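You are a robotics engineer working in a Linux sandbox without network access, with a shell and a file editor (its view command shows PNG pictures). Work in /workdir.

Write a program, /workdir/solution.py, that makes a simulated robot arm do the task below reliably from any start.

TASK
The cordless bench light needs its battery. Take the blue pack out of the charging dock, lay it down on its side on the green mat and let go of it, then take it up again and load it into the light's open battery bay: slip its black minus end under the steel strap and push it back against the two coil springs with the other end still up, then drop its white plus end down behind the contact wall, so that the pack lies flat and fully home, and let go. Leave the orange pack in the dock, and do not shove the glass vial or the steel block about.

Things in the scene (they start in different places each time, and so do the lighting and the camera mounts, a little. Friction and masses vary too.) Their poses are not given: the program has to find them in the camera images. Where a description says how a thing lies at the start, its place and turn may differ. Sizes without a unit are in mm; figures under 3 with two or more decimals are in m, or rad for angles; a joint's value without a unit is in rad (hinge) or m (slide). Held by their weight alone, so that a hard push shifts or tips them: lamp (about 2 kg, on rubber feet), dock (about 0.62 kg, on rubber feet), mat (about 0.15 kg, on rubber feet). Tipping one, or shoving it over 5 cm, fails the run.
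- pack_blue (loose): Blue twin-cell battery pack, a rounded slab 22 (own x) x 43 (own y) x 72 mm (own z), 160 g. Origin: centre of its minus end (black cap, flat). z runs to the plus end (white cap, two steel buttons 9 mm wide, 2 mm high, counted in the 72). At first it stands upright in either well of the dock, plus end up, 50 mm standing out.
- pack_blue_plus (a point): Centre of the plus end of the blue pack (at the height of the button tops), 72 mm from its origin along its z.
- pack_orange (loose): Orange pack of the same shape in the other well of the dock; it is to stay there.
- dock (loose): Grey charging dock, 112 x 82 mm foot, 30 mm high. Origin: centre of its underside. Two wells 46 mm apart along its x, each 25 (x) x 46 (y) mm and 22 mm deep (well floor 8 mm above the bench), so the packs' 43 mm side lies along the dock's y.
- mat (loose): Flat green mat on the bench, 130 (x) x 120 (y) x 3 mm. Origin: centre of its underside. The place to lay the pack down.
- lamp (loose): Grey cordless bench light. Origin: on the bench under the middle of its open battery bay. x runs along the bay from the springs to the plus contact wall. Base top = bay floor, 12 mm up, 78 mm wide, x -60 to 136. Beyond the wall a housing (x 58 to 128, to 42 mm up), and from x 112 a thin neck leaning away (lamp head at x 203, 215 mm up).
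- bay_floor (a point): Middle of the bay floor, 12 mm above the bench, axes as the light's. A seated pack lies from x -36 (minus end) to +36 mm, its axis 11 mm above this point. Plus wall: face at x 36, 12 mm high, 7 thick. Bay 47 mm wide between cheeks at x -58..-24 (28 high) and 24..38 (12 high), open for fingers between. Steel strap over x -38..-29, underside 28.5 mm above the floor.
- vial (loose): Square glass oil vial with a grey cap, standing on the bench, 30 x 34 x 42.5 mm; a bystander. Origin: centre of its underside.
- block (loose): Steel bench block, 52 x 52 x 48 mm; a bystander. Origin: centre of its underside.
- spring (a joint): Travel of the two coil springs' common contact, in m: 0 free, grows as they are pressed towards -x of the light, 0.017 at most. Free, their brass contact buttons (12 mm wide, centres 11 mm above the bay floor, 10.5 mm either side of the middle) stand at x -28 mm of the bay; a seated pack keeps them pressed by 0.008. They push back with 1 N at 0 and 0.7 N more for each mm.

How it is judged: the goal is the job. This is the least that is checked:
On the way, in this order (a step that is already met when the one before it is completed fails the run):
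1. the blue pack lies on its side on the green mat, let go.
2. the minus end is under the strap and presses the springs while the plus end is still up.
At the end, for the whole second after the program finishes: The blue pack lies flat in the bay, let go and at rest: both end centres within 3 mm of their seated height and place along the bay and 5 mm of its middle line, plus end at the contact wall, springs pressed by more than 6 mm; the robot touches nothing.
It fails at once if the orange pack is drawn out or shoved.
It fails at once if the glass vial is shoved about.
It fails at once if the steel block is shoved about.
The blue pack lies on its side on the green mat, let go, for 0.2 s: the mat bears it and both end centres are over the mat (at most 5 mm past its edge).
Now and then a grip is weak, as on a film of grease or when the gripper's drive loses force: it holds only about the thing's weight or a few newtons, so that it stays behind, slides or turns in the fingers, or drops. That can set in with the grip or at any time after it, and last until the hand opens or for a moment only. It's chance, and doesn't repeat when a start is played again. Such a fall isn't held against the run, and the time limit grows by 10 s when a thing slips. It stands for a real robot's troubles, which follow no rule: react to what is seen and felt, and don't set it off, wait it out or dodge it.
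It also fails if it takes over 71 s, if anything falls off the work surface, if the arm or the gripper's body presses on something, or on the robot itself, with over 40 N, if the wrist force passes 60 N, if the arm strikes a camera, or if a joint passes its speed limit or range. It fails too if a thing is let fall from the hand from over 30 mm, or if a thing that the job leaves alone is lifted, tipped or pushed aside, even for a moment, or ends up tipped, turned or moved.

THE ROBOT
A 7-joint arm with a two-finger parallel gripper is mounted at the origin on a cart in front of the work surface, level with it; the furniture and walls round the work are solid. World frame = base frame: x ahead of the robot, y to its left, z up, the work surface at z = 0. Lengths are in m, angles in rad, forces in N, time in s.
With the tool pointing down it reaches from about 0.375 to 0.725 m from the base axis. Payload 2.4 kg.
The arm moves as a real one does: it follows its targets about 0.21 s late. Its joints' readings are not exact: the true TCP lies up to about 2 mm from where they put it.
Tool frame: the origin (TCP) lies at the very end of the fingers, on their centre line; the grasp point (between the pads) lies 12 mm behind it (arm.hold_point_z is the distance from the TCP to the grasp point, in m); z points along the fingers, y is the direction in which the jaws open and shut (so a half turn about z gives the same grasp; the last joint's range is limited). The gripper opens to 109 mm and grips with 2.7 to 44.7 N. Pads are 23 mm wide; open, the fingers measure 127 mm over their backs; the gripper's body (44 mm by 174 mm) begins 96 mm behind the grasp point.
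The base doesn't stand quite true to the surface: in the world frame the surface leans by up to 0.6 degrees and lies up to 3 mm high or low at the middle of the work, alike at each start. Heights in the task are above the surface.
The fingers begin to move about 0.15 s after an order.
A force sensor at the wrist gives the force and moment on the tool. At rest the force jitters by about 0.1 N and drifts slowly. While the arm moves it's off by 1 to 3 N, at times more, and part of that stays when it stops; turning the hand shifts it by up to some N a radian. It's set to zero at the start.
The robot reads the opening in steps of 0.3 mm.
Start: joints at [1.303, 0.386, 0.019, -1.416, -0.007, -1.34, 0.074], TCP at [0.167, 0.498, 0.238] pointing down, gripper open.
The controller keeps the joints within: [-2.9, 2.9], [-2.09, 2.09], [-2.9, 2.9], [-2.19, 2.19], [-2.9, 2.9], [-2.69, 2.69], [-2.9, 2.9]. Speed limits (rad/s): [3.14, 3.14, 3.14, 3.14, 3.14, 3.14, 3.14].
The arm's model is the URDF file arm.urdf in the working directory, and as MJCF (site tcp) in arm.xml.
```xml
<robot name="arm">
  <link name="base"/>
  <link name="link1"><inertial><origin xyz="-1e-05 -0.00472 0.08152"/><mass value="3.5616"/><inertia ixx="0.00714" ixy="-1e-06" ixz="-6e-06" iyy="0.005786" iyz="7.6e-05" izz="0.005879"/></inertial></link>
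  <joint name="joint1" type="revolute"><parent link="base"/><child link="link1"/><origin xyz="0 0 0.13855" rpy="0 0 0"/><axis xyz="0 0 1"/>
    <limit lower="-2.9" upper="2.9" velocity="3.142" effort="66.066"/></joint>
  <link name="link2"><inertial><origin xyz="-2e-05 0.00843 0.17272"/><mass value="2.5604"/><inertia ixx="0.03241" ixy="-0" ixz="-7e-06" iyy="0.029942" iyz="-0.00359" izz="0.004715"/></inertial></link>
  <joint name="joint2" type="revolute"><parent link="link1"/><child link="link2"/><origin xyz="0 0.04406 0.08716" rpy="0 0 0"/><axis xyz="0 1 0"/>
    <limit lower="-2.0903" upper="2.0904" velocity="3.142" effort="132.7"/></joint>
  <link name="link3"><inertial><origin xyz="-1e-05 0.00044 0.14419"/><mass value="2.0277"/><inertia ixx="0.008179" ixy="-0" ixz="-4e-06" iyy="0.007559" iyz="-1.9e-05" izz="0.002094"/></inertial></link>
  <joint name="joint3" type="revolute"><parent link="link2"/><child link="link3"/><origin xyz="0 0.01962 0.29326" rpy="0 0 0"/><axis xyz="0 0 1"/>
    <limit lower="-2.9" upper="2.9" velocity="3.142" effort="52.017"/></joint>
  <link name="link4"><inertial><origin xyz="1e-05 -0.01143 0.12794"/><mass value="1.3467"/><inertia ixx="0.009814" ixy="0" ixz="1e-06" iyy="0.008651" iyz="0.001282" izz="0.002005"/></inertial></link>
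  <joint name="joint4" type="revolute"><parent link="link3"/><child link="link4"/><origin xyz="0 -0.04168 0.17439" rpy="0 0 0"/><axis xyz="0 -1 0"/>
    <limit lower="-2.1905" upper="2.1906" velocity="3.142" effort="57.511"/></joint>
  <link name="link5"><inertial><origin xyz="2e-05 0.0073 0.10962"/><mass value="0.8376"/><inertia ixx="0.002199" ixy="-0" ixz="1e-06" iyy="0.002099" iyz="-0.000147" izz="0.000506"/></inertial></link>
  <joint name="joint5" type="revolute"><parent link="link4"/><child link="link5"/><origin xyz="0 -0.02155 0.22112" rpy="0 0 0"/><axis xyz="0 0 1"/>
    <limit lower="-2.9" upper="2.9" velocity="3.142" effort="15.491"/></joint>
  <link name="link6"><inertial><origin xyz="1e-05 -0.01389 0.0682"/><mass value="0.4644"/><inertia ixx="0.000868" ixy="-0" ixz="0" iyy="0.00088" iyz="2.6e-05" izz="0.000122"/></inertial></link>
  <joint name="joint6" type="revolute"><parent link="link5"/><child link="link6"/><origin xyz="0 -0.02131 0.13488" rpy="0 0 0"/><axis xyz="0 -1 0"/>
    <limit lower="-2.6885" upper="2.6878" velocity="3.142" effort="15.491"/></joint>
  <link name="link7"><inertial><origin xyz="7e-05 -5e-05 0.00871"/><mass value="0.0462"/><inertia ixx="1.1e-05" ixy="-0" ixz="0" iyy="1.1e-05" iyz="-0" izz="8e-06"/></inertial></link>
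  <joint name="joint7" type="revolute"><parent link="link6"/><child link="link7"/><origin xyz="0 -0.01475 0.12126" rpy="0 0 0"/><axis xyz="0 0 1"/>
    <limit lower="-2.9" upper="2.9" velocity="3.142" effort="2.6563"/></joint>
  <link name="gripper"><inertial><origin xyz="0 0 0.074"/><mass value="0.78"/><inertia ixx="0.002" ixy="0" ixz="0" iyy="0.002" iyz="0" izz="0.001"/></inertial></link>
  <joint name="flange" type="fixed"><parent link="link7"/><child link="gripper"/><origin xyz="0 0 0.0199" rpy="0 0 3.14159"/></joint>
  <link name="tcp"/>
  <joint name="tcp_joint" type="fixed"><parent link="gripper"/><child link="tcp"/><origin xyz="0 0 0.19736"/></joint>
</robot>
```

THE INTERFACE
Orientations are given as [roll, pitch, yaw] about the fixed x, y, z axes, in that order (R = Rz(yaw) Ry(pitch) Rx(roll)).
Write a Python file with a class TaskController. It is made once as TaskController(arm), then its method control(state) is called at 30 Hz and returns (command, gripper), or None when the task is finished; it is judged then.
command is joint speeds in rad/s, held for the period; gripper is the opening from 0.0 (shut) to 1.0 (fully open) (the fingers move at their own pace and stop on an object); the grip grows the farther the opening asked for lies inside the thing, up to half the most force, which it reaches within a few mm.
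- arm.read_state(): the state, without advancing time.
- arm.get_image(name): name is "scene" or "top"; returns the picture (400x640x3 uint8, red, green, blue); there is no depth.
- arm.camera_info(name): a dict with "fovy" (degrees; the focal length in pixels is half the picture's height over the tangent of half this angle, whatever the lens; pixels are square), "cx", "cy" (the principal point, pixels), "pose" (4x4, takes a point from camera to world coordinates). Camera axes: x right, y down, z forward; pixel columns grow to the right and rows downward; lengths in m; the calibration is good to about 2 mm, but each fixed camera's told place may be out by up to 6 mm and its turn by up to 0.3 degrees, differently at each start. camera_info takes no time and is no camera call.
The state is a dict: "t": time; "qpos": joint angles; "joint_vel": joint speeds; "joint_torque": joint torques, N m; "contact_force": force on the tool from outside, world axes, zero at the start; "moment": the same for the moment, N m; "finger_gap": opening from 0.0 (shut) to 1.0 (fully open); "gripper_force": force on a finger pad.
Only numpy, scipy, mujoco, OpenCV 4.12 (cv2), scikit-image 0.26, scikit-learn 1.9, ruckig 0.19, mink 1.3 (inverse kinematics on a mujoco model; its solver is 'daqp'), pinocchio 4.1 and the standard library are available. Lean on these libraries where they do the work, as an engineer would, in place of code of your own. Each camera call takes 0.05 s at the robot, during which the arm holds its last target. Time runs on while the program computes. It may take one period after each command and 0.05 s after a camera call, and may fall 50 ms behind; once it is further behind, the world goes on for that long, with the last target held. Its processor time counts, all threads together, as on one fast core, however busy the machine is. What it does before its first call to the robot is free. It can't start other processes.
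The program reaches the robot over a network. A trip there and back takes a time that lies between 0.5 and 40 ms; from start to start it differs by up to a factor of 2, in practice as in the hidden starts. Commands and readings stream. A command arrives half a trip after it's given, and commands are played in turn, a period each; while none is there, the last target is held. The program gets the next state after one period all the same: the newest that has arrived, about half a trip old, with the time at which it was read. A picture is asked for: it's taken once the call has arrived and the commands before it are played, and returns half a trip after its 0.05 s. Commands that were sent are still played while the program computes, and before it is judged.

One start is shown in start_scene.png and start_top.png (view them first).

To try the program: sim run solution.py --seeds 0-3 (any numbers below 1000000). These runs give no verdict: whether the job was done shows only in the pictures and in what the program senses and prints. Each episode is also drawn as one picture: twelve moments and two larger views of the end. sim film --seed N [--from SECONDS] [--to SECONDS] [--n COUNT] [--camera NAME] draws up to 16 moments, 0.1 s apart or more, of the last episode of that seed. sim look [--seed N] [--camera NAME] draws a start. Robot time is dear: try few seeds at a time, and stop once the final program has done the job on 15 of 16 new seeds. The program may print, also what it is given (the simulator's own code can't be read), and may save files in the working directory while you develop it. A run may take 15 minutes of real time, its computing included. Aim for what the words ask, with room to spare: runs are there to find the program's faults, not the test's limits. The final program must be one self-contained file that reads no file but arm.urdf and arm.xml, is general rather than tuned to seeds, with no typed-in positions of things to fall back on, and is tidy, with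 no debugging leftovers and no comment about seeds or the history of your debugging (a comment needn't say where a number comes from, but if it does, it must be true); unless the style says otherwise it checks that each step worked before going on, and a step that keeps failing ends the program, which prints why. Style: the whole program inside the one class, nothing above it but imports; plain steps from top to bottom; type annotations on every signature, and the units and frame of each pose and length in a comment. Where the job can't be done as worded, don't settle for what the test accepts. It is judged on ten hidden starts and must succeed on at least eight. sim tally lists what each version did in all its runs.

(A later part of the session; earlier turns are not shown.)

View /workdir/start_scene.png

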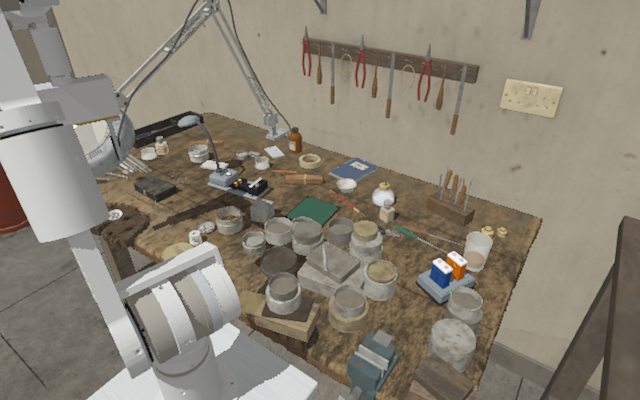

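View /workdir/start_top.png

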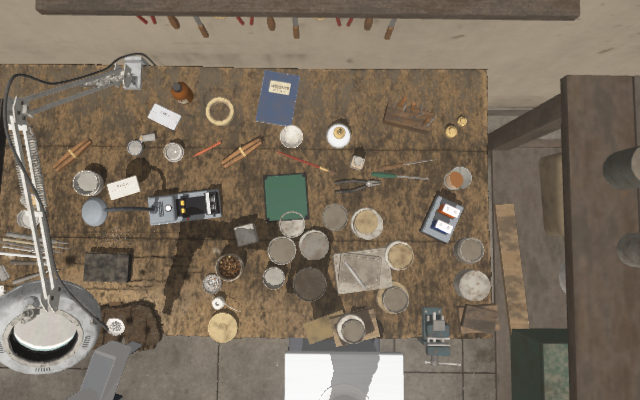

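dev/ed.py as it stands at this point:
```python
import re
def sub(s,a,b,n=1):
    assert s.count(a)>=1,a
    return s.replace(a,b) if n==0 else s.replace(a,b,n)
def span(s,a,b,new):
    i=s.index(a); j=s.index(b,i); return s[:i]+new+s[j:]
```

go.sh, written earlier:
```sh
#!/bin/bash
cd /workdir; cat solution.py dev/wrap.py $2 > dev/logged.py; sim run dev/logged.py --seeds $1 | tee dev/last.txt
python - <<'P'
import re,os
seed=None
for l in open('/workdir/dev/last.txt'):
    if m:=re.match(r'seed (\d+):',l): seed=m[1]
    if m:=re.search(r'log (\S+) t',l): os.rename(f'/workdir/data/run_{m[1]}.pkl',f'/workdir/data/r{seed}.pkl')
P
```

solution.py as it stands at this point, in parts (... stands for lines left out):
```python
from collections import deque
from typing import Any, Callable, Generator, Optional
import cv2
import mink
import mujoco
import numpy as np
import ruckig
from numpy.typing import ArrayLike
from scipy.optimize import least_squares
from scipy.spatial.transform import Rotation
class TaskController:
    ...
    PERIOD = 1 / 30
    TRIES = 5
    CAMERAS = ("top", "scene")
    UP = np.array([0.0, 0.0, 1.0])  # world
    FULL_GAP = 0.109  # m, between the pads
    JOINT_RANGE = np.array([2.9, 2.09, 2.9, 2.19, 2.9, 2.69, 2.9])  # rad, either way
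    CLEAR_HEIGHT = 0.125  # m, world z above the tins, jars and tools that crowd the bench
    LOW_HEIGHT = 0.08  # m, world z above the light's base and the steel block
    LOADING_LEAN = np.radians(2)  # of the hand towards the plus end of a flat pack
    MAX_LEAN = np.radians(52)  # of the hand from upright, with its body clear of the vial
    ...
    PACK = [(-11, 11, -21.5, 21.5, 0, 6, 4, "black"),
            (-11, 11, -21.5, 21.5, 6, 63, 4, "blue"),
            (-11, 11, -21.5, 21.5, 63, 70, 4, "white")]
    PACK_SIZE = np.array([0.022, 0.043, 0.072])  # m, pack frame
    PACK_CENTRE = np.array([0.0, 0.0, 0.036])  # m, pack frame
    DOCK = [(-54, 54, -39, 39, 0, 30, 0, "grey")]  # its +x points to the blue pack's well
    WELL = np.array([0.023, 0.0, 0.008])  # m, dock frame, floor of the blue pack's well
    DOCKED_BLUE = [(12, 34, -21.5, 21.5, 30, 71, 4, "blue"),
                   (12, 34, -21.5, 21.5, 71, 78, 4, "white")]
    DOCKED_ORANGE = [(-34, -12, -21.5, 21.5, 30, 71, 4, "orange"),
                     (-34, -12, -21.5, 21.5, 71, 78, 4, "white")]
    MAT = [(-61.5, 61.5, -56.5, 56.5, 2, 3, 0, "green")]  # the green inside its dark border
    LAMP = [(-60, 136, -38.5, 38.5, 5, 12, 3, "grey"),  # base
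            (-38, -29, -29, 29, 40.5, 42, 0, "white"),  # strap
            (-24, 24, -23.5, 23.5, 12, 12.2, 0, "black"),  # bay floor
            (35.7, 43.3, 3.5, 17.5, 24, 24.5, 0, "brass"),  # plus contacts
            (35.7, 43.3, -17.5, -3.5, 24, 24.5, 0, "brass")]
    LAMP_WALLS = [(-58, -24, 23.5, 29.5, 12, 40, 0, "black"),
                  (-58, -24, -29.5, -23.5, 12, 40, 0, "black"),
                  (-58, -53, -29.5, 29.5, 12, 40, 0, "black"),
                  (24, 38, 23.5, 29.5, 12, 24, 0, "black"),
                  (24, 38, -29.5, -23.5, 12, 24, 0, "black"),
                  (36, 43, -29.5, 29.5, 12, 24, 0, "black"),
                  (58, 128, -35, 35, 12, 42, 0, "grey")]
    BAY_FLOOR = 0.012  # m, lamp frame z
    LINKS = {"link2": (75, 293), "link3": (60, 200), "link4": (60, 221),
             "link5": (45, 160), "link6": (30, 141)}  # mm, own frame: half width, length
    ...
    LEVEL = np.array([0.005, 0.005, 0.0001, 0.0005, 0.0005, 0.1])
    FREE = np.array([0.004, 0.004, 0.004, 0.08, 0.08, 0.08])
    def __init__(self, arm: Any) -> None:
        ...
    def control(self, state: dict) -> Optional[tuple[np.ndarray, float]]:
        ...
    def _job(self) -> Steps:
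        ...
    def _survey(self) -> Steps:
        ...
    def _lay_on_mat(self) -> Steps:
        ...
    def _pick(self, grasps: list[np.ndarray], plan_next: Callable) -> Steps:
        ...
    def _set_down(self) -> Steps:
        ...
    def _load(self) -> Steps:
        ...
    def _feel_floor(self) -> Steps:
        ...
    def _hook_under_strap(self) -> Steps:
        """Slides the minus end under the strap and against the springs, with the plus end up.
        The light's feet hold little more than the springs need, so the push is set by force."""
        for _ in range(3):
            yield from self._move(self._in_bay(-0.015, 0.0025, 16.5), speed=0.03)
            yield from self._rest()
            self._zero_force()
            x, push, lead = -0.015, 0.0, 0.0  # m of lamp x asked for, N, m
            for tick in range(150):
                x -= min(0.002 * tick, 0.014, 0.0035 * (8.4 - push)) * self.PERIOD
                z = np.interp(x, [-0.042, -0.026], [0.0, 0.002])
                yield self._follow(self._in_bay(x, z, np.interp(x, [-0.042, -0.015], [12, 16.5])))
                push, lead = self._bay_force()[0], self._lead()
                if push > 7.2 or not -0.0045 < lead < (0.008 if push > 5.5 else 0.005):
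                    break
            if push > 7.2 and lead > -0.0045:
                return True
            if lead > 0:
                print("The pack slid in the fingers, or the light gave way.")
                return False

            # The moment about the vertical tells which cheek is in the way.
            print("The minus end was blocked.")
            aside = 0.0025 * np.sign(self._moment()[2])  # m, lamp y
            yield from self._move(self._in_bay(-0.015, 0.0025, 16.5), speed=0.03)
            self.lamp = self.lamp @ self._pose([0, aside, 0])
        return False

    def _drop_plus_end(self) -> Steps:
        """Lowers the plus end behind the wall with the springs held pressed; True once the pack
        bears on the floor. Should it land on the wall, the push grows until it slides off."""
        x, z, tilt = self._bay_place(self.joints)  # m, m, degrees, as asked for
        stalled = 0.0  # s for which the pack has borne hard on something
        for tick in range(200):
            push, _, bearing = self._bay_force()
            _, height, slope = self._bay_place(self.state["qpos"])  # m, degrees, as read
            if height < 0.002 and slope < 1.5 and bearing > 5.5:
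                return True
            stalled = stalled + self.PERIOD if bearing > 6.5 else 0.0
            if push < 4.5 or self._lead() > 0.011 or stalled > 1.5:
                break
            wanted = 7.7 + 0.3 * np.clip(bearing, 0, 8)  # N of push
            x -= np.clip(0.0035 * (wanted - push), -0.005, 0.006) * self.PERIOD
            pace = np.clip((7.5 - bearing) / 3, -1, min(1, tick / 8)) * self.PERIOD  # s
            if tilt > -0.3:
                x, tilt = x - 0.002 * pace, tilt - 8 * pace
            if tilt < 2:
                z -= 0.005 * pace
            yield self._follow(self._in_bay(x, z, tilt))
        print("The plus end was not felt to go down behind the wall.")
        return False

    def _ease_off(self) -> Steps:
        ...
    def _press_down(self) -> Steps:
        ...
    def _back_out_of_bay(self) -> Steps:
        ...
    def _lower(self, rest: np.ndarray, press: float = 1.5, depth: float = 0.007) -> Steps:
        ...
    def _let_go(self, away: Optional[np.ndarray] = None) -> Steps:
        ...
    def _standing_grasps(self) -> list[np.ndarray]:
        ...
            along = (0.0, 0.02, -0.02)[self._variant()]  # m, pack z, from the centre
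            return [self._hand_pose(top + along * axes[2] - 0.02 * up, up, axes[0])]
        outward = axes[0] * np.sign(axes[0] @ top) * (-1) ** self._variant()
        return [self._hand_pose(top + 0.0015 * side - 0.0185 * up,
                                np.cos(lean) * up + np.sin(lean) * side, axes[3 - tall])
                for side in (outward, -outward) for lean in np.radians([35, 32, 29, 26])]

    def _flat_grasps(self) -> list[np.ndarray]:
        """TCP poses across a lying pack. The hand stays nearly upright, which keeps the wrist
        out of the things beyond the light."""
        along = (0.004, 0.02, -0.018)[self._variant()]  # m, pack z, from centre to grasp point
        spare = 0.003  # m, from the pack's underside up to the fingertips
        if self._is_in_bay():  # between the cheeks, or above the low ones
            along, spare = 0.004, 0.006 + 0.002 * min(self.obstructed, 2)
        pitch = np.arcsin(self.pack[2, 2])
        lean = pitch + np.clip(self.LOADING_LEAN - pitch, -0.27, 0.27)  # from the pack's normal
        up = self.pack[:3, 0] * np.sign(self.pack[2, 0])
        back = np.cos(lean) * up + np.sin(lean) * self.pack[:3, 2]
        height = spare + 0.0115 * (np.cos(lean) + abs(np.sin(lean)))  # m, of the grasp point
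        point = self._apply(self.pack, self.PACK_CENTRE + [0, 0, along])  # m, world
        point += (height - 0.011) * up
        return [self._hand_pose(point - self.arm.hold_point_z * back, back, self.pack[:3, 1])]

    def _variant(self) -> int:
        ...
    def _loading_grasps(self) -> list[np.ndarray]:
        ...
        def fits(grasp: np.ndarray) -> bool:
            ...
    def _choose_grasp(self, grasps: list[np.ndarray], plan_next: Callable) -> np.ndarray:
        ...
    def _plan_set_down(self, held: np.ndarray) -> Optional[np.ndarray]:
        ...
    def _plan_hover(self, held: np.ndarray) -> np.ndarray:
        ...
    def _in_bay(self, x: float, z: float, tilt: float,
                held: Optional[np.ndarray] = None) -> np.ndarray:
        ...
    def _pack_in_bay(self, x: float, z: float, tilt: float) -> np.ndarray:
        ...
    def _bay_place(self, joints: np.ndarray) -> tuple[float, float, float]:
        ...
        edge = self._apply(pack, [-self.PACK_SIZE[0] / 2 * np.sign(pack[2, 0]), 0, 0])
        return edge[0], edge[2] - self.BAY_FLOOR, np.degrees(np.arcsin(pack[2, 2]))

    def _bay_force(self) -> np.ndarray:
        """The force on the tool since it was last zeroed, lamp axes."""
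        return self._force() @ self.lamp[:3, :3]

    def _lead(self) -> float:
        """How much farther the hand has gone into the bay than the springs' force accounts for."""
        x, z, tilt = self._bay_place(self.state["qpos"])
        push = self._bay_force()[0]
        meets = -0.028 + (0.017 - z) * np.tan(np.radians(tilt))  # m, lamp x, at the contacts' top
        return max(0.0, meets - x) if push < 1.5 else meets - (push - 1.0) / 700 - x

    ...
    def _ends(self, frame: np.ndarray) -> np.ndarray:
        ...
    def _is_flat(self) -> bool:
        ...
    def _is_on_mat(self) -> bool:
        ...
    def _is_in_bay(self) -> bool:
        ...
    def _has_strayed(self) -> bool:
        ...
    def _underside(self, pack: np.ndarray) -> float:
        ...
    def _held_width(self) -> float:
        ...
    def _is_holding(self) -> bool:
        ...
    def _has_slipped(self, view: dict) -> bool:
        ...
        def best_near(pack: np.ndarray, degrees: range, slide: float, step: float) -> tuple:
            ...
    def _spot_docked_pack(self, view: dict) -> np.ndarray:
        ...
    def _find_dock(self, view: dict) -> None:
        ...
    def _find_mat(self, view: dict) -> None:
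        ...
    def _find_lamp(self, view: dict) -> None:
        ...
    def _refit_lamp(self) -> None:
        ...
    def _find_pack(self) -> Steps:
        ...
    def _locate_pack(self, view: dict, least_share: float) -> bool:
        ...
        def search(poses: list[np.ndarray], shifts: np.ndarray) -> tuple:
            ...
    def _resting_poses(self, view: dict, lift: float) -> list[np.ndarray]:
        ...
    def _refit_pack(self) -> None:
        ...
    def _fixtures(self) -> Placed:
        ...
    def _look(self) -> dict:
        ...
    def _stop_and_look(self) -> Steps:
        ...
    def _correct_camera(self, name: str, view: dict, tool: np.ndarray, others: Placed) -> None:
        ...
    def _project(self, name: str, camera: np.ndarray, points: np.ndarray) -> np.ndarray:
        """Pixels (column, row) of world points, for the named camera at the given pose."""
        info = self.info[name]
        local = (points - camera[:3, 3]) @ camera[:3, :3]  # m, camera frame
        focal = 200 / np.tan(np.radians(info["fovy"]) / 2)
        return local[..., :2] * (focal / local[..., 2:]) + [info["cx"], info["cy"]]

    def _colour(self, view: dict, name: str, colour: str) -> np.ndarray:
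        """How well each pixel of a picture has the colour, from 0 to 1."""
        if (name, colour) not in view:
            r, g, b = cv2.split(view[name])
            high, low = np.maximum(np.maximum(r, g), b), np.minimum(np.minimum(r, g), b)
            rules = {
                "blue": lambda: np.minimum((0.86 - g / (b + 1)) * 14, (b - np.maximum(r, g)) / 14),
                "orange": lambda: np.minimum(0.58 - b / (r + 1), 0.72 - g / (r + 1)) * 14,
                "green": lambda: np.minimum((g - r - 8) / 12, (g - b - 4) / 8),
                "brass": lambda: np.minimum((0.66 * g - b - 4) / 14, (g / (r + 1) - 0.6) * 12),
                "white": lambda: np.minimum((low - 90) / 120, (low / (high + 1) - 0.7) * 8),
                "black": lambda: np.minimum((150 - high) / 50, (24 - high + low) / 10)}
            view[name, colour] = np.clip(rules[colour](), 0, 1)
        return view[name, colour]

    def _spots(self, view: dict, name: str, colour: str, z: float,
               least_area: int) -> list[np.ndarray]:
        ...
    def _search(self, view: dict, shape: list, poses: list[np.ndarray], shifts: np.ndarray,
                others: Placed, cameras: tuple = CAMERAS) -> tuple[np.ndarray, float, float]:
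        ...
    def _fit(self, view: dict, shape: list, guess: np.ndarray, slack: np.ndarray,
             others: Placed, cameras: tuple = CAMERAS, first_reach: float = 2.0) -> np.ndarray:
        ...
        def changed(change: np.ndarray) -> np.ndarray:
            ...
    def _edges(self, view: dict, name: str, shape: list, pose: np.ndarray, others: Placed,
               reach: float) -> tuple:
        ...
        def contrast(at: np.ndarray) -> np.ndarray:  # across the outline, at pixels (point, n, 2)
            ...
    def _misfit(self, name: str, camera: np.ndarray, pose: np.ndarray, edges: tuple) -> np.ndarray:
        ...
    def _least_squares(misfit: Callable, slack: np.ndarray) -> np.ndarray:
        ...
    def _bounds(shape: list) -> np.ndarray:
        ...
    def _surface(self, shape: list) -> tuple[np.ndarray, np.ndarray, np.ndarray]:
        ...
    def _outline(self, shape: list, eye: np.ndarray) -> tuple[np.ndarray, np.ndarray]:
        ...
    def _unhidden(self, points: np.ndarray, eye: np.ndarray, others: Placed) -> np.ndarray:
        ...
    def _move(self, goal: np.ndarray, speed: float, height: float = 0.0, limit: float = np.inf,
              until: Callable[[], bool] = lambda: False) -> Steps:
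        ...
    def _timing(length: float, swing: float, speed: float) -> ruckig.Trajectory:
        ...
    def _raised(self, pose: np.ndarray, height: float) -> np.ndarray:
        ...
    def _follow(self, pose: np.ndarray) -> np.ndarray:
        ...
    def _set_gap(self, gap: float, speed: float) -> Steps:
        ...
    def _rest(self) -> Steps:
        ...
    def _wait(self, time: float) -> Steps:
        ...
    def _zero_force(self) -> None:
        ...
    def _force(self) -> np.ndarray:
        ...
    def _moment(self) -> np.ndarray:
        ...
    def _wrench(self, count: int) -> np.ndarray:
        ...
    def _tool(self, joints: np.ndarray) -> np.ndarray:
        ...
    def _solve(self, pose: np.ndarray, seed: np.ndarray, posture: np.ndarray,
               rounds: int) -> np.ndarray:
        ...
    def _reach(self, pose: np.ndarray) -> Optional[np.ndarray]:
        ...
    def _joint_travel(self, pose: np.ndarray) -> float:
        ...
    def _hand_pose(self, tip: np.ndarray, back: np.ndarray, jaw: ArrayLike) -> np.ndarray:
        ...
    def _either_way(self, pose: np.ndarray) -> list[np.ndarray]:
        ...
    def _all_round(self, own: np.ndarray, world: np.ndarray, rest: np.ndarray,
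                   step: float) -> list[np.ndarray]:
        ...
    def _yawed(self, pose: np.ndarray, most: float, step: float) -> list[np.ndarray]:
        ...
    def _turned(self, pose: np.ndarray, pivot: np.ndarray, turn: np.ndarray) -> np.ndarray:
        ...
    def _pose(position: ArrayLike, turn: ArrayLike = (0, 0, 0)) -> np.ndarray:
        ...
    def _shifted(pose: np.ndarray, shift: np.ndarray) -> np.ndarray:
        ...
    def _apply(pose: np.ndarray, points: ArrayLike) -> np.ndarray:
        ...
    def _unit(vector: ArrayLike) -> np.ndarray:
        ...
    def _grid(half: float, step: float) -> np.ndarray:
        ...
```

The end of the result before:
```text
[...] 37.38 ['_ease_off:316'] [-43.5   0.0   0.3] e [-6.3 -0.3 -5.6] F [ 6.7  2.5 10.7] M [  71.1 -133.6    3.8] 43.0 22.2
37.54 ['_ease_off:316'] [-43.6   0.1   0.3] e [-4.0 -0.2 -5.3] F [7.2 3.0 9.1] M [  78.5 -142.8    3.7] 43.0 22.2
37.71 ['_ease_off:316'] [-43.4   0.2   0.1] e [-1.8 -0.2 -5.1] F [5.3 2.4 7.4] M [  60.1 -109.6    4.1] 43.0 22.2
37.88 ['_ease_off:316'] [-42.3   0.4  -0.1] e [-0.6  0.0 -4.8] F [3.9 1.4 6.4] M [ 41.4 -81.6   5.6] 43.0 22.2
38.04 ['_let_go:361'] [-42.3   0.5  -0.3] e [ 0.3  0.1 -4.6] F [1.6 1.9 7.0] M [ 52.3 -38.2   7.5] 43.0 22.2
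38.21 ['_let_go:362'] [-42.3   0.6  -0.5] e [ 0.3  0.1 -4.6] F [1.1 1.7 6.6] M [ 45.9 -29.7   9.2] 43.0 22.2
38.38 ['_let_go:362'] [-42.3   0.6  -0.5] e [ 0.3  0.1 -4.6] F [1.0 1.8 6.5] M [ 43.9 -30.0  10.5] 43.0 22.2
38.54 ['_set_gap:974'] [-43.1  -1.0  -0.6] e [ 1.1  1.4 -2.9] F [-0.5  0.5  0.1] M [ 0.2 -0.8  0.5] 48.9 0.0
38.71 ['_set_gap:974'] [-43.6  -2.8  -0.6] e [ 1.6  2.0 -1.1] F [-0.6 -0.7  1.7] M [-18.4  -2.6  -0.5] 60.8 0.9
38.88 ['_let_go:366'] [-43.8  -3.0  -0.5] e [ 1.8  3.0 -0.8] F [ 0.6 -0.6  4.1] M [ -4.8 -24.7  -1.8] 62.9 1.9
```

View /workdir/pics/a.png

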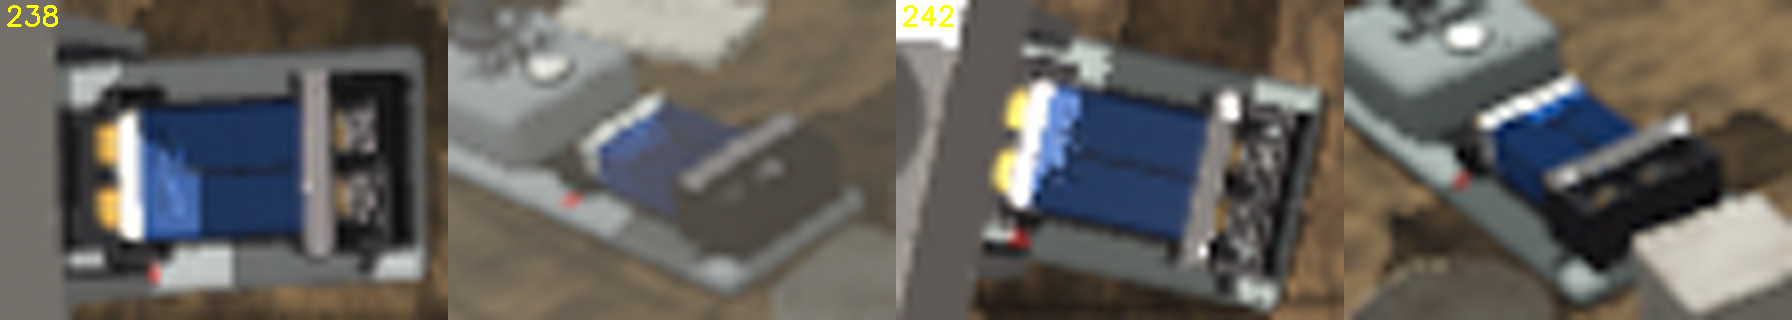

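```bash
cd /workdir && cat > dev/e15.py <<'E'
from ed import *
s=open('/workdir/solution.py').read()
s=span(s,"                if push > 7.2 or not -0.0045","            if lead > 0:",'''                light_slides = push > 6.2 and lead > 0.003
                if push > 7.2 or light_slides or not -0.0045 < lead < 0.005:
                    break
            if push > 6.2 and lead > -0.0045:
                return True
''')
s=sub(s,"self._lead() > 0.011","self._lead() > 0.013")
open('/workdir/solution.py','w').write(s)
E
cd dev && python e15.py && cd .. && awk 'length>100{print FILENAME": "FNR": "$0}' solution.py; sed -n 1,108p solution.py; grep -n -A14 "def _colour" solution.py; grep -n -B3 -A12 "def _flat_grasps" solution.py
```

```text
from collections import deque
from typing import Any, Callable, Generator, Optional

import cv2
import mink
import mujoco
import numpy as np
import ruckig
from numpy.typing import ArrayLike
from scipy.optimize import least_squares
from scipy.spatial.transform import Rotation


class TaskController:
    """Takes the blue pack from the dock, lays it on the mat and loads it into the light.

    Unless marked otherwise, lengths are in m, angles in rad, forces in N and times in s; points
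    and shifts are in the world frame; and a pose is a 4x4 matrix from a thing's own frame to the
    world. The things' own frames are those of the task; "TCP pose" is the pose of the tool frame.
    Steps that move the arm are generators that yield one joint target per period.
    """

    Steps = Generator[np.ndarray, None, Any]
    Placed = list[tuple[list, np.ndarray]]  # shapes, each with its pose

    PERIOD = 1 / 30
    TRIES = 5
    CAMERAS = ("top", "scene")
    UP = np.array([0.0, 0.0, 1.0])  # world
    FULL_GAP = 0.109  # m, between the pads
    JOINT_RANGE = np.array([2.9, 2.09, 2.9, 2.19, 2.9, 2.69, 2.9])  # rad, either way
    CLEAR_HEIGHT = 0.125  # m, world z above the tins, jars and tools that crowd the bench
    LOW_HEIGHT = 0.08  # m, world z above the light's base and the steel block
    LOADING_LEAN = np.radians(2)  # of the hand towards the plus end of a flat pack
    MAX_LEAN = np.radians(52)  # of the hand from upright, with its body clear of the vial

    # A shape is a list of boxes in the thing's own frame, in mm:
    # (x from, x to, y from, y to, z from, z to, radius of the edges along z, colour).
    PACK = [(-11, 11, -21.5, 21.5, 0, 6, 4, "black"),
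            (-11, 11, -21.5, 21.5, 6, 63, 4, "blue"),
            (-11, 11, -21.5, 21.5, 63, 70, 4, "white")]
    PACK_SIZE = np.array([0.022, 0.043, 0.072])  # m, pack frame
    PACK_CENTRE = np.array([0.0, 0.0, 0.036])  # m, pack frame
    DOCK = [(-54, 54, -39, 39, 0, 30, 0, "grey")]  # its +x points to the blue pack's well
    WELL = np.array([0.023, 0.0, 0.008])  # m, dock frame, floor of the blue pack's well
    DOCKED_BLUE = [(12, 34, -21.5, 21.5, 30, 71, 4, "blue"),
                   (12, 34, -21.5, 21.5, 71, 78, 4, "white")]
    DOCKED_ORANGE = [(-34, -12, -21.5, 21.5, 30, 71, 4, "orange"),
                     (-34, -12, -21.5, 21.5, 71, 78, 4, "white")]
    MAT = [(-61.5, 61.5, -56.5, 56.5, 2, 3, 0, "green")]  # the green inside its dark border
    LAMP = [(-60, 136, -38.5, 38.5, 5, 12, 3, "grey"),  # base
            (-38, -29, -29, 29, 40.5, 42, 0, "white"),  # strap
            (-24, 24, -23.5, 23.5, 12, 12.2, 0, "black"),  # bay floor
            (35.7, 43.3, 3.5, 17.5, 24, 24.5, 0, "brass"),  # plus contacts
            (35.7, 43.3, -17.5, -3.5, 24, 24.5, 0, "brass")]
    LAMP_WALLS = [(-58, -24, 23.5, 29.5, 12, 40, 0, "black"),
                  (-58, -24, -29.5, -23.5, 12, 40, 0, "black"),
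                  (-58, -53, -29.5, 29.5, 12, 40, 0, "black"),
                  (24, 38, 23.5, 29.5, 12, 24, 0, "black"),
                  (24, 38, -29.5, -23.5, 12, 24, 0, "black"),
                  (36, 43, -29.5, 29.5, 12, 24, 0, "black"),
                  (58, 128, -35, 35, 12, 42, 0, "grey")]
    BAY_FLOOR = 0.012  # m, lamp frame z
    LINKS = {"link2": (75, 293), "link3": (60, 200), "link4": (60, 221),
             "link5": (45, 160), "link6": (30, 141)}  # mm, own frame: half width, length

    # How far a fit may move a thing along (m) and about (rad) the world axes.
    LEVEL = np.array([0.005, 0.005, 0.0001, 0.0005, 0.0005, 0.1])
    FREE = np.array([0.004, 0.004, 0.004, 0.08, 0.08, 0.08])

    def __init__(self, arm: Any) -> None:
        self.model = mujoco.MjModel.from_xml_path("arm.xml")
        self.config = mink.Configuration(self.model)
        self.tool_task = mink.FrameTask("tcp", "site", position_cost=1.0, orientation_cost=0.3)
        self.elbow_task = mink.PostureTask(self.model, cost=[0, 0, 3e-3, 0, 1e-3, 0, 0])
        self.arm = arm
        self.state = arm.read_state()
        self.recent = deque([self.state], maxlen=4)  # the last few states
        self.joints = np.array(self.state["qpos"])  # where the joints are wanted
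        self.trim = np.zeros(7)  # added to that, so that their readings get there
        self.sent = self.joints.copy()  # the sum of all commands so far
        self.zero = np.zeros(6)  # force and moment that count as none
        self.gap = self.FULL_GAP  # m, the opening asked for
        self.tool_error = np.zeros(3)  # m, world, from the TCP as read to the TCP as seen
        self.home = self._tool(self.joints)  # TCP pose
        self.info = {name: arm.camera_info(name) for name in self.CAMERAS}
        self.camera = {name: np.array(self.info[name]["pose"]) for name in self.CAMERAS}  # poses
        self.hand_edges = {name: [] for name in self.CAMERAS}  # all sightings of the hand
        self.dock = self.mat = self.lamp = self.pack = np.eye(4)  # poses, set by the survey
        self.held = np.eye(4)  # pose of the gripped pack in the tool frame
        self.lamp_view = self.pack_view = {}  # the views in which these two were found
        self.pack_slack = self.FREE  # how far a new fit may move the pack
        self.obstructed = 0  # how often something was in the fingers' way since the last pick
        self.steps = self._job()

    def control(self, state: dict) -> Optional[tuple[np.ndarray, float]]:
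        """Joint speeds (rad/s) and the opening (0 to 1) for one period, or None at the end."""
        self.state = state
        self.recent.append(state)
        try:
            self.joints = next(self.steps)
        except StopIteration:
            return None
        except RuntimeError as reason:
            print(f"Stopped: {reason}.")
            return None
        speeds = (self.joints + self.trim - self.sent) / self.PERIOD
        speeds /= max(1.0, np.abs(speeds).max() / 2.8)
734:    def _colour(self, view: dict, name: str, colour: str) -> np.ndarray:
735-        """How well each pixel of a picture has the colour, from 0 to 1."""
736-        if (name, colour) not in view:
737-            r, g, b = cv2.split(view[name])
738-            high, low = np.maximum(np.maximum(r, g), b), np.minimum(np.minimum(r, g), b)
739-            rules = {
740-                "blue": lambda: np.minimum((0.86 - g / (b + 1)) * 14, (b - np.maximum(r, g)) / 14),
741-                "orange": lambda: np.minimum(0.58 - b / (r + 1), 0.72 - g / (r + 1)) * 14,
742-                "green": lambda: np.minimum((g - r - 8) / 12, (g - b - 4) / 8),
743-                "brass": lambda: np.minimum((0.66 * g - b - 4) / 14, (g / (r + 1) - 0.6) * 12),
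744-                "white": lambda: np.minimum((low - 90) / 120, (low / (high + 1) - 0.7) * 8),
745-                "black": lambda: np.minimum((150 - high) / 50, (24 - high + low) / 10)}
746-            view[name, colour] = np.clip(rules[colour](), 0, 1)
747-        return view[name, colour]
748-
383-                                np.cos(lean) * up + np.sin(lean) * side, axes[3 - tall])
384-                for side in (outward, -outward) for lean in np.radians([35, 32, 29, 26])]
385-
386:    def _flat_grasps(self) -> list[np.ndarray]:
387-        """TCP poses across a lying pack. The hand stays nearly upright, which keeps the wrist
388-        out of the things beyond the light."""
389-        along = (0.004, 0.02, -0.018)[self._variant()]  # m, pack z, from centre to grasp point
390-        spare = 0.003  # m, from the pack's underside up to the fingertips
391-        if self._is_in_bay():  # between the cheeks, or above the low ones
392-            along, spare = 0.004, 0.006 + 0.002 * min(self.obstructed, 2)
393-        pitch = np.arcsin(self.pack[2, 2])
394-        lean = pitch + np.clip(self.LOADING_LEAN - pitch, -0.27, 0.27)  # from the pack's normal
395-        up = self.pack[:3, 0] * np.sign(self.pack[2, 0])
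396-        back = np.cos(lean) * up + np.sin(lean) * self.pack[:3, 2]
397-        height = spare + 0.0115 * (np.cos(lean) + abs(np.sin(lean)))  # m, of the grasp point
398-        point = self._apply(self.pack, self.PACK_CENTRE + [0, 0, along])  # m, world
```

```bash
cd /workdir && (cat dev/loose.py; echo "WHERE='_drop_plus_end'; DELAY=0.2; OFF=0.15; LAST=99") > dev/x.py; dev/go.sh 246 dev/x.py 2>&1 | grep -v drawn; python dev/sum.py 246
```

```text
seed 246: ran (61.35 s, 1.2 s of it while the program computed)
  peaks (forces smoothed over 0.04 s; joint_speed as a share of its limit): {'wrist_N': 10.34, 'joint_speed': 0.74}
  printed:
    loosened 35.35
    The plus end was not felt to go down behind the wall.
    The pack is seated in the bay.
    log 0.48268 t 59.8
1 run
246 lamp slid [-12.9   1.1] orange [-0.1 -0.2] mat [-0.0 -0.0] torque res [2.6 6.7 1.5 2.6] lamp [494.0 455.0] maxq [1.8 2.3] q4 -0.82
```

```bash
cd /workdir && python dev/rl.py 246 fits | tail -8 | cut -c1-40,85-; python dev/rl.py 246 t 33.6 36.6 6 | cut -c1-100; echo; python dev/rl.py 246 t 50.5 57.5 6 | cut -c1-100; python dev/sum.py 246 >/dev/null
```

View /workdir/pics/a.png

```text
17.9 4 3 [558.6 255.2  17.0] x [  0.0   2 -0.0]
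22.1 4 3 [558.7 254.8  16.9] x [  0.0   5 -0.0]
29.2 1 2 [493.6 467.7   2.9] x [-7.4 56.]
31.8 1 2 [493.6 467.7   3.2] x [-7.4 56.]
38.0 7 2 [493.8 462.5   3.2] x [-7.5 56.]
47.8 7 2 [493.6 462.5   3.2] x [-7.5 56.]
50.6 7 2 [493.6 462.8   1.9] x [-7.5 56.]
59.8 10 2 [494.0 455.0   1.9] x [-7.4 560]
33.65 ['_load:244'] [-17.8   2.0  16.0] e [-3.1  0.2 -0.3] F [ 0.2  0.2 -1.6] M [-0.8 24.7  0.2] 43.
33.85 ['_load:244'] [-20.5   2.1  15.6] e [-3.2  0.3 -0.5] F [ 0.2  0.5 -1.9] M [-0.3 23.6 -0.5] 43.
34.05 ['_load:244'] [-22.3   2.2  15.3] e [-4.2 -0.2 -0.8] F [ 0.4  0.6 -1.9] M [ 2.7 16.9  1.9] 43.
34.25 ['_load:244'] [-24.1   2.3  14.9] e [-5.1 -0.3 -1.2] F [ 2.2  0.6 -1.7] M [  1.6 -19.0  -1.2] 
34.45 ['_load:244'] [-26.1   2.4  14.5] e [-6.0  0.4 -1.7] F [ 3.4  1.0 -0.8] M [ 15.2 -44.6  -0.3] 
34.65 ['_load:244'] [-28.8   2.5  14.0] e [-6.0  0.6 -2.2] F [ 5.2  0.4 -1.4] M [  1.4 -83.5  -3.1] 
34.85 ['_load:244'] [-30.7   2.5  13.7] e [-5.9  0.5 -2.4] F [ 6.3  0.5 -1.3] M [  -4.4 -109.6   -3.
35.05 ['_load:244'] [-31.8   2.6  13.4] e [-6.2  0.5 -2.6] F [ 7.0  0.1 -1.5] M [  -5.4 -124.4   -3.
35.25 ['_load:245'] [-32.5   2.7  13.2] e [-6.0  0.5 -2.8] F [ 7.5 -0.1 -1.4] M [  -5.9 -134.2   -4.
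35.45 ['_load:245'] [-33.8   2.8  12.9] e [-5.2  0.1 -3.6] F [ 7.3 -0.9 -1.4] M [ -20.2 -138.3   -3.
35.65 ['_let_go:362'] [-37.9   3.3  11.5] e [-2.2 -0.2 -4.0] F [ 2.0 -0.2 -0.1] M [ -0.3 -25.7  -1.2
35.85 ['_let_go:363'] [-42.9   2.1  10.0] e [ 2.5  0.5 -1.8] F [0.6 0.6 1.9] M [7.2 6.5 1.2] 43.2 0.
36.05 ['_let_go:363'] [-42.4   0.9   9.7] e [ 2.0  0.5 -0.4] F [-0.4  0.7  1.5] M [ 6.9 18.5  1.2] 4
36.25 ['_set_gap:975'] [-41.7   0.3   9.7] e [1.3 0.4 0.2] F [0.2 0.4 0.3] M [-0.5  7.8  0.0] 51.3 0
36.45 ['_set_gap:975'] [-40.9   0.4   9.7] e [0.6 0.0 0.1] F [0.0 0.3 0.4] M [-1.7  7.9 -0.1] 62.6 0

50.63 ['_hook_under_strap:264'] [-14.2  -0.0  17.0] e [-0.1  0.0  0.1] F [-0.5  1.1  2.0] M [16.8 31
50.83 ['_hook_under_strap:264'] [-14.2  -0.0  17.0] e [-0.2  0.2  0.5] F [-0.3  0.7  1.7] M [13.6 28
51.03 ['_hook_under_strap:264'] [-14.3  -0.0  17.0] e [-0.4  0.1  1.4] F [ 0.6 -0.3  2.0] M [-11.1  
51.23 ['_hook_under_strap:264'] [-15.6   0.2  16.7] e [ 0.7 -0.8  2.1] F [ 0.4  0.1 -0.7] M [-3.8 19
51.43 ['_rest:979'] [-16.1   1.0  16.5] e [ 1.1 -0.4  1.6] F [ 0.2  0.5 -1.8] M [-1.6 26.8  1.7] 43.
51.63 ['_rest:979'] [-15.2   1.5  16.5] e [ 0.2 -0.5  1.0] F [ 0.2  0.4 -1.9] M [-1.6 26.2  0.1] 43.
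51.83 ['_rest:979'] [-15.2   1.7  16.5] e [ 0.2 -0.3  0.9] F [ 0.1  0.2 -1.9] M [-2.0 25.2  0.3] 43.
52.03 ['_load:244'] [-15.2   1.7  16.5] e [-0.4 -0.2  0.3] F [ 0.0  0.4 -1.9] M [-0.4 24.9  0.2] 43.
52.23 ['_load:244'] [-15.8   1.7  16.4] e [-2.3  0.2  0.0] F [-0.1  0.5 -1.9] M [-0.7 25.7  0.0] 43.
52.43 ['_load:244'] [-18.0   1.7  16.0] e [-3.0  0.2 -0.0] F [-0.0  0.3 -1.6] M [-2.1 25.2  0.0] 43.
52.63 ['_load:244'] [-20.6   1.7  15.6] e [-3.1  0.2 -0.0] F [ 0.1  0.4 -1.9] M [-1.0 24.3  0.1] 43.
52.83 ['_load:244'] [-23.4   1.7  15.1] e [-3.1  0.2 -0.1] F [ 0.3  0.2 -1.5] M [-1.4 24.2  0.2] 43.
53.03 ['_load:244'] [-25.0   1.9  14.8] e [-4.2 -0.3 -0.8] F [ 0.3  0.7 -1.8] M [ 0.3 12.6  0.4] 43.
53.23 ['_load:244'] [-26.8   2.0  14.4] e [-5.2 -0.3 -1.3] F [ 2.5  0.7 -1.7] M [  3.8 -22.8  -1.0] 
53.43 ['_load:244'] [-28.8   2.2  14.0] e [-6.1  0.7 -1.9] F [ 4.0 -0.1 -1.2] M [  3.2 -54.0  -1.5] 
53.63 ['_load:244'] [-31.7   2.2  13.5] e [-5.8  0.7 -2.2] F [ 5.3  0.2 -1.3] M [ -6.0 -91.4  -1.7] 
53.83 ['_load:244'] [-33.4   2.2  13.2] e [-6.0  0.6 -2.4] F [ 6.5 -0.3 -1.6] M [ -10.7 -113.6   -2.
54.03 ['_load:244'] [-34.5   2.3  13.0] e [-6.0  0.5 -2.6] F [ 7.3 -0.0 -1.7] M [ -12.0 -128.6   -2.
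54.23 ['_load:244'] [-35.2   2.4  12.8] e [-6.3  0.5 -2.8] F [ 7.3 -0.2 -1.6] M [ -12.2 -137.6   -3.
54.43 ['_load:245'] [-36.5   2.3  12.6] e [-5.4  0.4 -3.0] F [ 6.6 -0.0 -1.2] M [  -4.6 -120.1   -2.
54.63 ['_load:245'] [-38.8   2.7  12.0] e [-4.3  0.0 -3.9] F [ 7.0 -0.4 -1.2] M [ -16.4 -122.0   -1.
54.83 ['_load:245'] [-39.7   2.8  10.7] e [-4.7 -0.2 -4.3] F [ 6.9 -0.4 -1.1] M [ -17.3 -124.4   -1.
55.03 ['_load:245'] [-40.8   2.7   9.2] e [-4.8 -0.3 -4.3] F [ 6.8 -0.5 -1.4] M [ -16.0 -127.5   -1.
55.23 ['_load:245'] [-41.8   2.7   7.7] e [-5.1 -0.3 -4.2] F [ 6.5 -0.2 -1.5] M [ -14.1 -130.8   -3.
55.43 ['_load:245'] [-42.9   2.6   6.1] e [-5.4 -0.3 -4.2] F [ 6.8 -0.5 -1.5] M [ -11.9 -134.3   -2.
55.63 ['_load:245'] [-44.1   2.6   4.5] e [-5.6 -0.4 -4.2] F [ 6.5 -0.2 -1.5] M [ -11.4 -137.3   -1.
55.83 ['_load:245'] [-45.1   2.5   2.9] e [-6.0 -0.4 -5.2] F [ 6.8 -0.0 -0.3] M [  -6.0 -141.0   -3.
56.03 ['_load:245'] [-46.0   1.7   1.4] e [-6.4 -0.5 -4.8] F [ 7.2  0.2 -0.8] M [  -6.1 -152.2   -5.
56.23 ['_load:245'] [-46.3   0.9   0.6] e [-6.7 -0.7 -4.5] F [7.2 0.4 1.5] M [  10.0 -165.8   -6.1] 
56.43 ['_load:245'] [-46.4   0.9   0.5] e [-7.9 -0.7 -5.4] F [7.6 1.2 3.6] M [  30.0 -177.0   -6.2] 
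56.63 ['_ease_off:317'] [-46.4   0.9   0.5] e [-8.2 -0.7 -5.6] F [7.3 2.3 5.5] M [  56.1 -169.1   -6
56.83 ['_ease_off:317'] [-46.4   0.9   0.5] e [-6.5 -0.6 -5.3] F [7.2 2.7 6.8] M [  67.3 -173.5   -7
57.03 ['_ease_off:317'] [-46.5   0.9   0.5] e [-3.7 -0.5 -5.0] F [7.6 2.5 6.2] M [  65.0 -185.6   -8
57.23 ['_ease_off:317'] [-46.1   1.1   0.2] e [-1.3 -0.3 -4.7] F [5.8 2.3 5.5] M [  52.9 -145.5   -7
57.43 ['_ease_off:317'] [-45.4   1.3  -0.0] e [ 0.8  0.0 -4.4] F [3.2 2.1 6.5] M [  50.1 -101.0  -11
```

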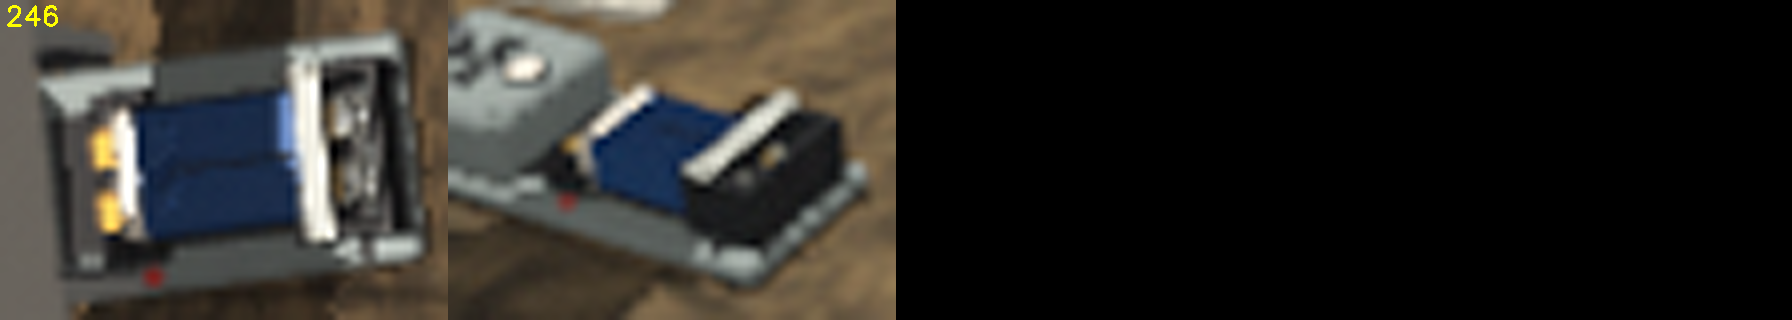

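```bash
cd /workdir && cat > dev/e16.py <<'E'
from ed import *
s=open('/workdir/solution.py').read()
s=sub(s,"            x, push, lead = -0.015, 0.0, 0.0  # m of lamp x asked for, N, m\n","            x, sunk = -0.015, 0.0  # m, lamp x and depth asked for\n            push, lead = 0.0, 0.0  # N, m\n")
s=sub(s,"                z = np.interp(x, [-0.042, -0.026], [0.0, 0.002])\n","                sunk += self._sinking()\n                z = np.interp(x, [-0.042, -0.026], [0.0, 0.002]) - sunk  # m, above the bay floor\n")
s=sub(s,"            if tilt < 2:\n                z -= 0.005 * pace\n","            z -= 0.005 * pace if tilt < 2 else self._sinking()\n")
s=sub(s,'''    def _lead(self)''','''    def _sinking(self) -> float:
        """How far to lower the minus end in this period. The arm gives upwards under the push,
        but the minus end should bear on the light, which helps its feet to hold."""
        _, height, _ = self._bay_place(self.state["qpos"])  # m, above the bay floor
        push, _, bearing = self._bay_force()
        return np.clip(2 * height, 0, 0.005) * self.PERIOD if push > 3 and bearing < 3.5 else 0.0

    def _lead(self)''')
open('/workdir/solution.py','w').write(s)
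E
cd dev && python e16.py && cd .. && dev/go.sh 242,246 2>&1 | grep -v drawn; python dev/sum.py 242 246; python dev/rl.py 242 t 33.4 38.4 6 | cut -c1-85; echo; python dev/rl.py 246 t 34 39 6 | cut -c1-85
```

```text
seed 242: ran (47.18 s, 0.86 s of it while the program computed)
  peaks (forces smoothed over 0.04 s; joint_speed as a share of its limit): {'wrist_N': 14.37, 'joint_speed': 0.74}
  printed:
    The plus end was not felt to go down behind the wall.
    The pack is seated in the bay.
    log 0.44650 t 45.9
seed 246: ran (41.88 s, 0.8 s of it while the program computed)
  peaks (forces smoothed over 0.04 s; joint_speed as a share of its limit): {'wrist_N': 11.45, 'joint_speed': 0.74}
  printed:
    The pack is seated in the bay.
    log 0.48268 t 40.4
2 run
242 lamp slid [-3.4  0.4] orange [-0.1  0.1] mat [-0.1  0.0] torque res [2.6 6.6 1.7 2.5] lamp [500.0 373.8] maxq [1.8 2.3] q4 -0.93
246 lamp slid [-2.1  0.3] orange [-0.0  0.0] mat [ 0.0 -0.0] torque res [2.6 6.8 1.5 2.6] lamp [493.5 465.4] maxq [1.8 2.3] q4 -0.82
33.51 ['_load:244'] [-23.9   2.3  14.9] e [-4.9  0.2 -1.2] F [ 2.1  0.5 -0.6] M [  5.
33.71 ['_load:244'] [-26.4   2.4  14.5] e [-5.2  0.3 -2.1] F [ 3.8 -0.1 -0.4] M [ -3.
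33.91 ['_load:244'] [-28.7   2.5  14.1] e [-5.6  0.4 -3.5] F [ 5.0  0.2 -1.0] M [  0.
34.11 ['_load:244'] [-30.2   2.5  13.8] e [-6.1  0.4 -4.8] F [ 5.9  0.4 -0.5] M [   8
34.31 ['_load:244'] [-31.0   2.3  13.6] e [-6.8  0.5 -5.9] F [6.2 0.7 0.3] M [  15.0 
34.51 ['_load:244'] [-31.8   1.7  13.4] e [-7.3  0.7 -6.2] F [6.8 0.8 1.7] M [  11.9 
34.71 ['_load:245'] [-32.5   1.0  13.3] e [-7.5  0.9 -6.2] F [7.4 0.4 1.8] M [   6.9 
34.91 ['_load:245'] [-33.8   0.2  12.9] e [-6.8  1.0 -6.2] F [ 8.3 -0.1  3.2] M [  -9
35.11 ['_load:245'] [-34.1   0.1  11.7] e [-7.1  0.9 -6.4] F [ 8.8 -0.5  3.7] M [  -9
35.31 ['_load:245'] [-34.4   0.1  10.3] e [-7.3  0.9 -6.4] F [ 8.8 -0.2  4.0] M [ -10
35.51 ['_load:245'] [-35.1  -0.0   8.9] e [-7.3  0.8 -6.3] F [ 8.3 -0.6  3.8] M [  -4
35.71 ['_load:245'] [-36.2  -0.2   7.5] e [-7.5  0.6 -5.8] F [8.0 0.0 4.6] M [   6.7 
35.91 ['_load:245'] [-36.3  -0.1   6.6] e [-8.3  0.6 -6.0] F [8.9 0.0 4.2] M [   3.2 
36.11 ['_load:245'] [-37.1  -0.1   5.5] e [-8.1  0.6 -6.0] F [ 9.1 -0.3  4.0] M [   2
36.31 ['_load:245'] [-38.9  -0.3   4.3] e [-7.0  0.2 -5.7] F [7.5 1.1 4.9] M [  18.1 
36.51 ['_load:245'] [-38.9  -0.4   3.3] e [-8.2  0.1 -6.0] F [8.3 0.3 5.0] M [  17.3 
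36.71 ['_load:245'] [-39.1  -0.4   2.6] e [-8.8  0.1 -6.0] F [8.9 0.6 6.3] M [  22.2 
36.91 ['_load:245'] [-39.6  -0.5   2.1] e [-8.9  0.1 -5.5] F [8.9 0.6 6.5] M [  21.9 
37.11 ['_load:245'] [-39.8  -0.5   2.1] e [-9.1  0.1 -5.5] F [9.3 0.6 6.3] M [  25.0 
37.31 ['_load:245'] [-39.7  -0.5   2.1] e [-9.4  0.1 -5.5] F [9.4 0.7 6.4] M [  26.7 
37.51 ['_load:245'] [-39.8  -0.5   2.1] e [-9.7  0.1 -5.5] F [9.3 0.8 6.4] M [  26.9 
37.71 ['_load:245'] [-39.8  -0.5   2.1] e [-10.0   0.1  -5.6] F [9.4 0.8 6.6] M [  27
37.91 ['_load:245'] [-40.1  -0.7   2.1] e [-9.9  0.1 -5.0] F [9.7 0.5 7.5] M [  26.3 
38.11 ['_let_go:363'] [-40.1  -1.1   2.3] e [-9.8 -0.1 -4.0] F [9.5 0.5 9.6] M [  29.
38.31 ['_let_go:364'] [-40.4  -1.2   2.6] e [-9.5 -0.1 -4.1] F [10.2  0.7  8.5] M [  

34.01 ['_load:244'] [-25.0   2.3  14.7] e [-5.7  0.2 -1.5] F [ 2.5  1.1 -1.3] M [  9.
34.21 ['_load:244'] [-27.6   2.4  14.2] e [-5.8  0.6 -2.7] F [ 4.5  0.6 -1.2] M [ -2.
34.41 ['_load:244'] [-29.8   2.4  13.8] e [-6.0  0.6 -3.9] F [ 5.8  0.6 -1.1] M [   2
34.61 ['_load:244'] [-30.9   2.2  13.6] e [-6.4  0.6 -4.9] F [ 6.5  0.4 -0.7] M [   4
34.81 ['_load:244'] [-31.6   2.1  13.4] e [-6.7  0.5 -5.7] F [7.1 0.7 0.1] M [   4.0 
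35.01 ['_load:245'] [-32.2   1.8  13.3] e [-7.0  0.5 -6.3] F [7.4 0.6 0.9] M [   3.4 
35.21 ['_load:245'] [-33.1   0.9  13.0] e [-6.8  0.6 -6.6] F [ 8.6 -0.0  1.5] M [ -13
35.41 ['_load:245'] [-33.8   0.1  11.9] e [-6.7  0.5 -6.3] F [ 8.2 -0.4  1.9] M [ -18
35.61 ['_load:245'] [-34.1  -0.0  10.5] e [-7.0  0.4 -6.3] F [ 8.5 -0.1  2.1] M [ -17
35.81 ['_load:245'] [-35.7  -0.3   8.8] e [-6.5  0.1 -6.0] F [7.5 0.2 2.8] M [   1.0 
36.01 ['_load:245'] [-36.1  -0.3   7.3] e [-7.4  0.1 -5.9] F [ 8.1 -0.2  2.8] M [   0
36.21 ['_load:245'] [-36.6  -0.3   6.0] e [-7.6  0.1 -6.0] F [ 8.9 -0.1  2.9] M [  -0
36.41 ['_load:245'] [-37.0  -0.3   4.6] e [-8.0  0.1 -6.2] F [ 8.7 -0.2  2.8] M [   0
36.61 ['_load:245'] [-37.4  -0.5   3.1] e [-8.2  0.1 -6.7] F [ 9.1 -0.3  3.9] M [   5
36.81 ['_load:245'] [-37.5  -0.7   2.0] e [-8.8 -0.2 -6.3] F [9.4 0.7 5.5] M [  24.0 
37.01 ['_ease_off:318'] [-37.5  -0.6   1.5] e [-9.1 -0.2 -5.7] F [9.5 0.7 6.3] M [  2
37.21 ['_ease_off:318'] [-37.6  -0.6   1.4] e [-8.0 -0.2 -5.6] F [9.4 0.9 6.3] M [  3
37.41 ['_ease_off:318'] [-37.9  -0.5   1.4] e [-5.1 -0.1 -5.3] F [9.5 1.4 5.3] M [  3
37.61 ['_ease_off:318'] [-38.0  -0.5   1.1] e [-2.3 -0.0 -4.9] F [7.7 1.7 4.6] M [  4
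37.81 ['_ease_off:318'] [-37.2  -0.3   0.9] e [-0.3  0.1 -4.5] F [5.8 1.8 4.1] M [  4
38.01 ['_ease_off:318'] [-36.4  -0.2   0.7] e [ 1.6  0.2 -4.1] F [3.5 2.0 4.4] M [ 44
38.21 ['_let_go:364'] [-36.4  -0.1   0.3] e [ 2.1  0.2 -4.0] F [1.7 1.6 6.3] M [ 36.7
38.41 ['_let_go:364'] [-36.4  -0.0   0.2] e [ 2.1  0.2 -3.9] F [1.2 1.8 6.5] M [ 43.5
38.61 ['_let_go:364'] [-37.2  -1.3   0.2] e [ 2.8  1.2 -2.7] F [-0.6  0.2  0.3] M [-1
38.81 ['_set_gap:983'] [-37.5  -3.4   0.3] e [ 3.2  2.1 -0.6] F [-0.6  0.6  0.2] M [-
```

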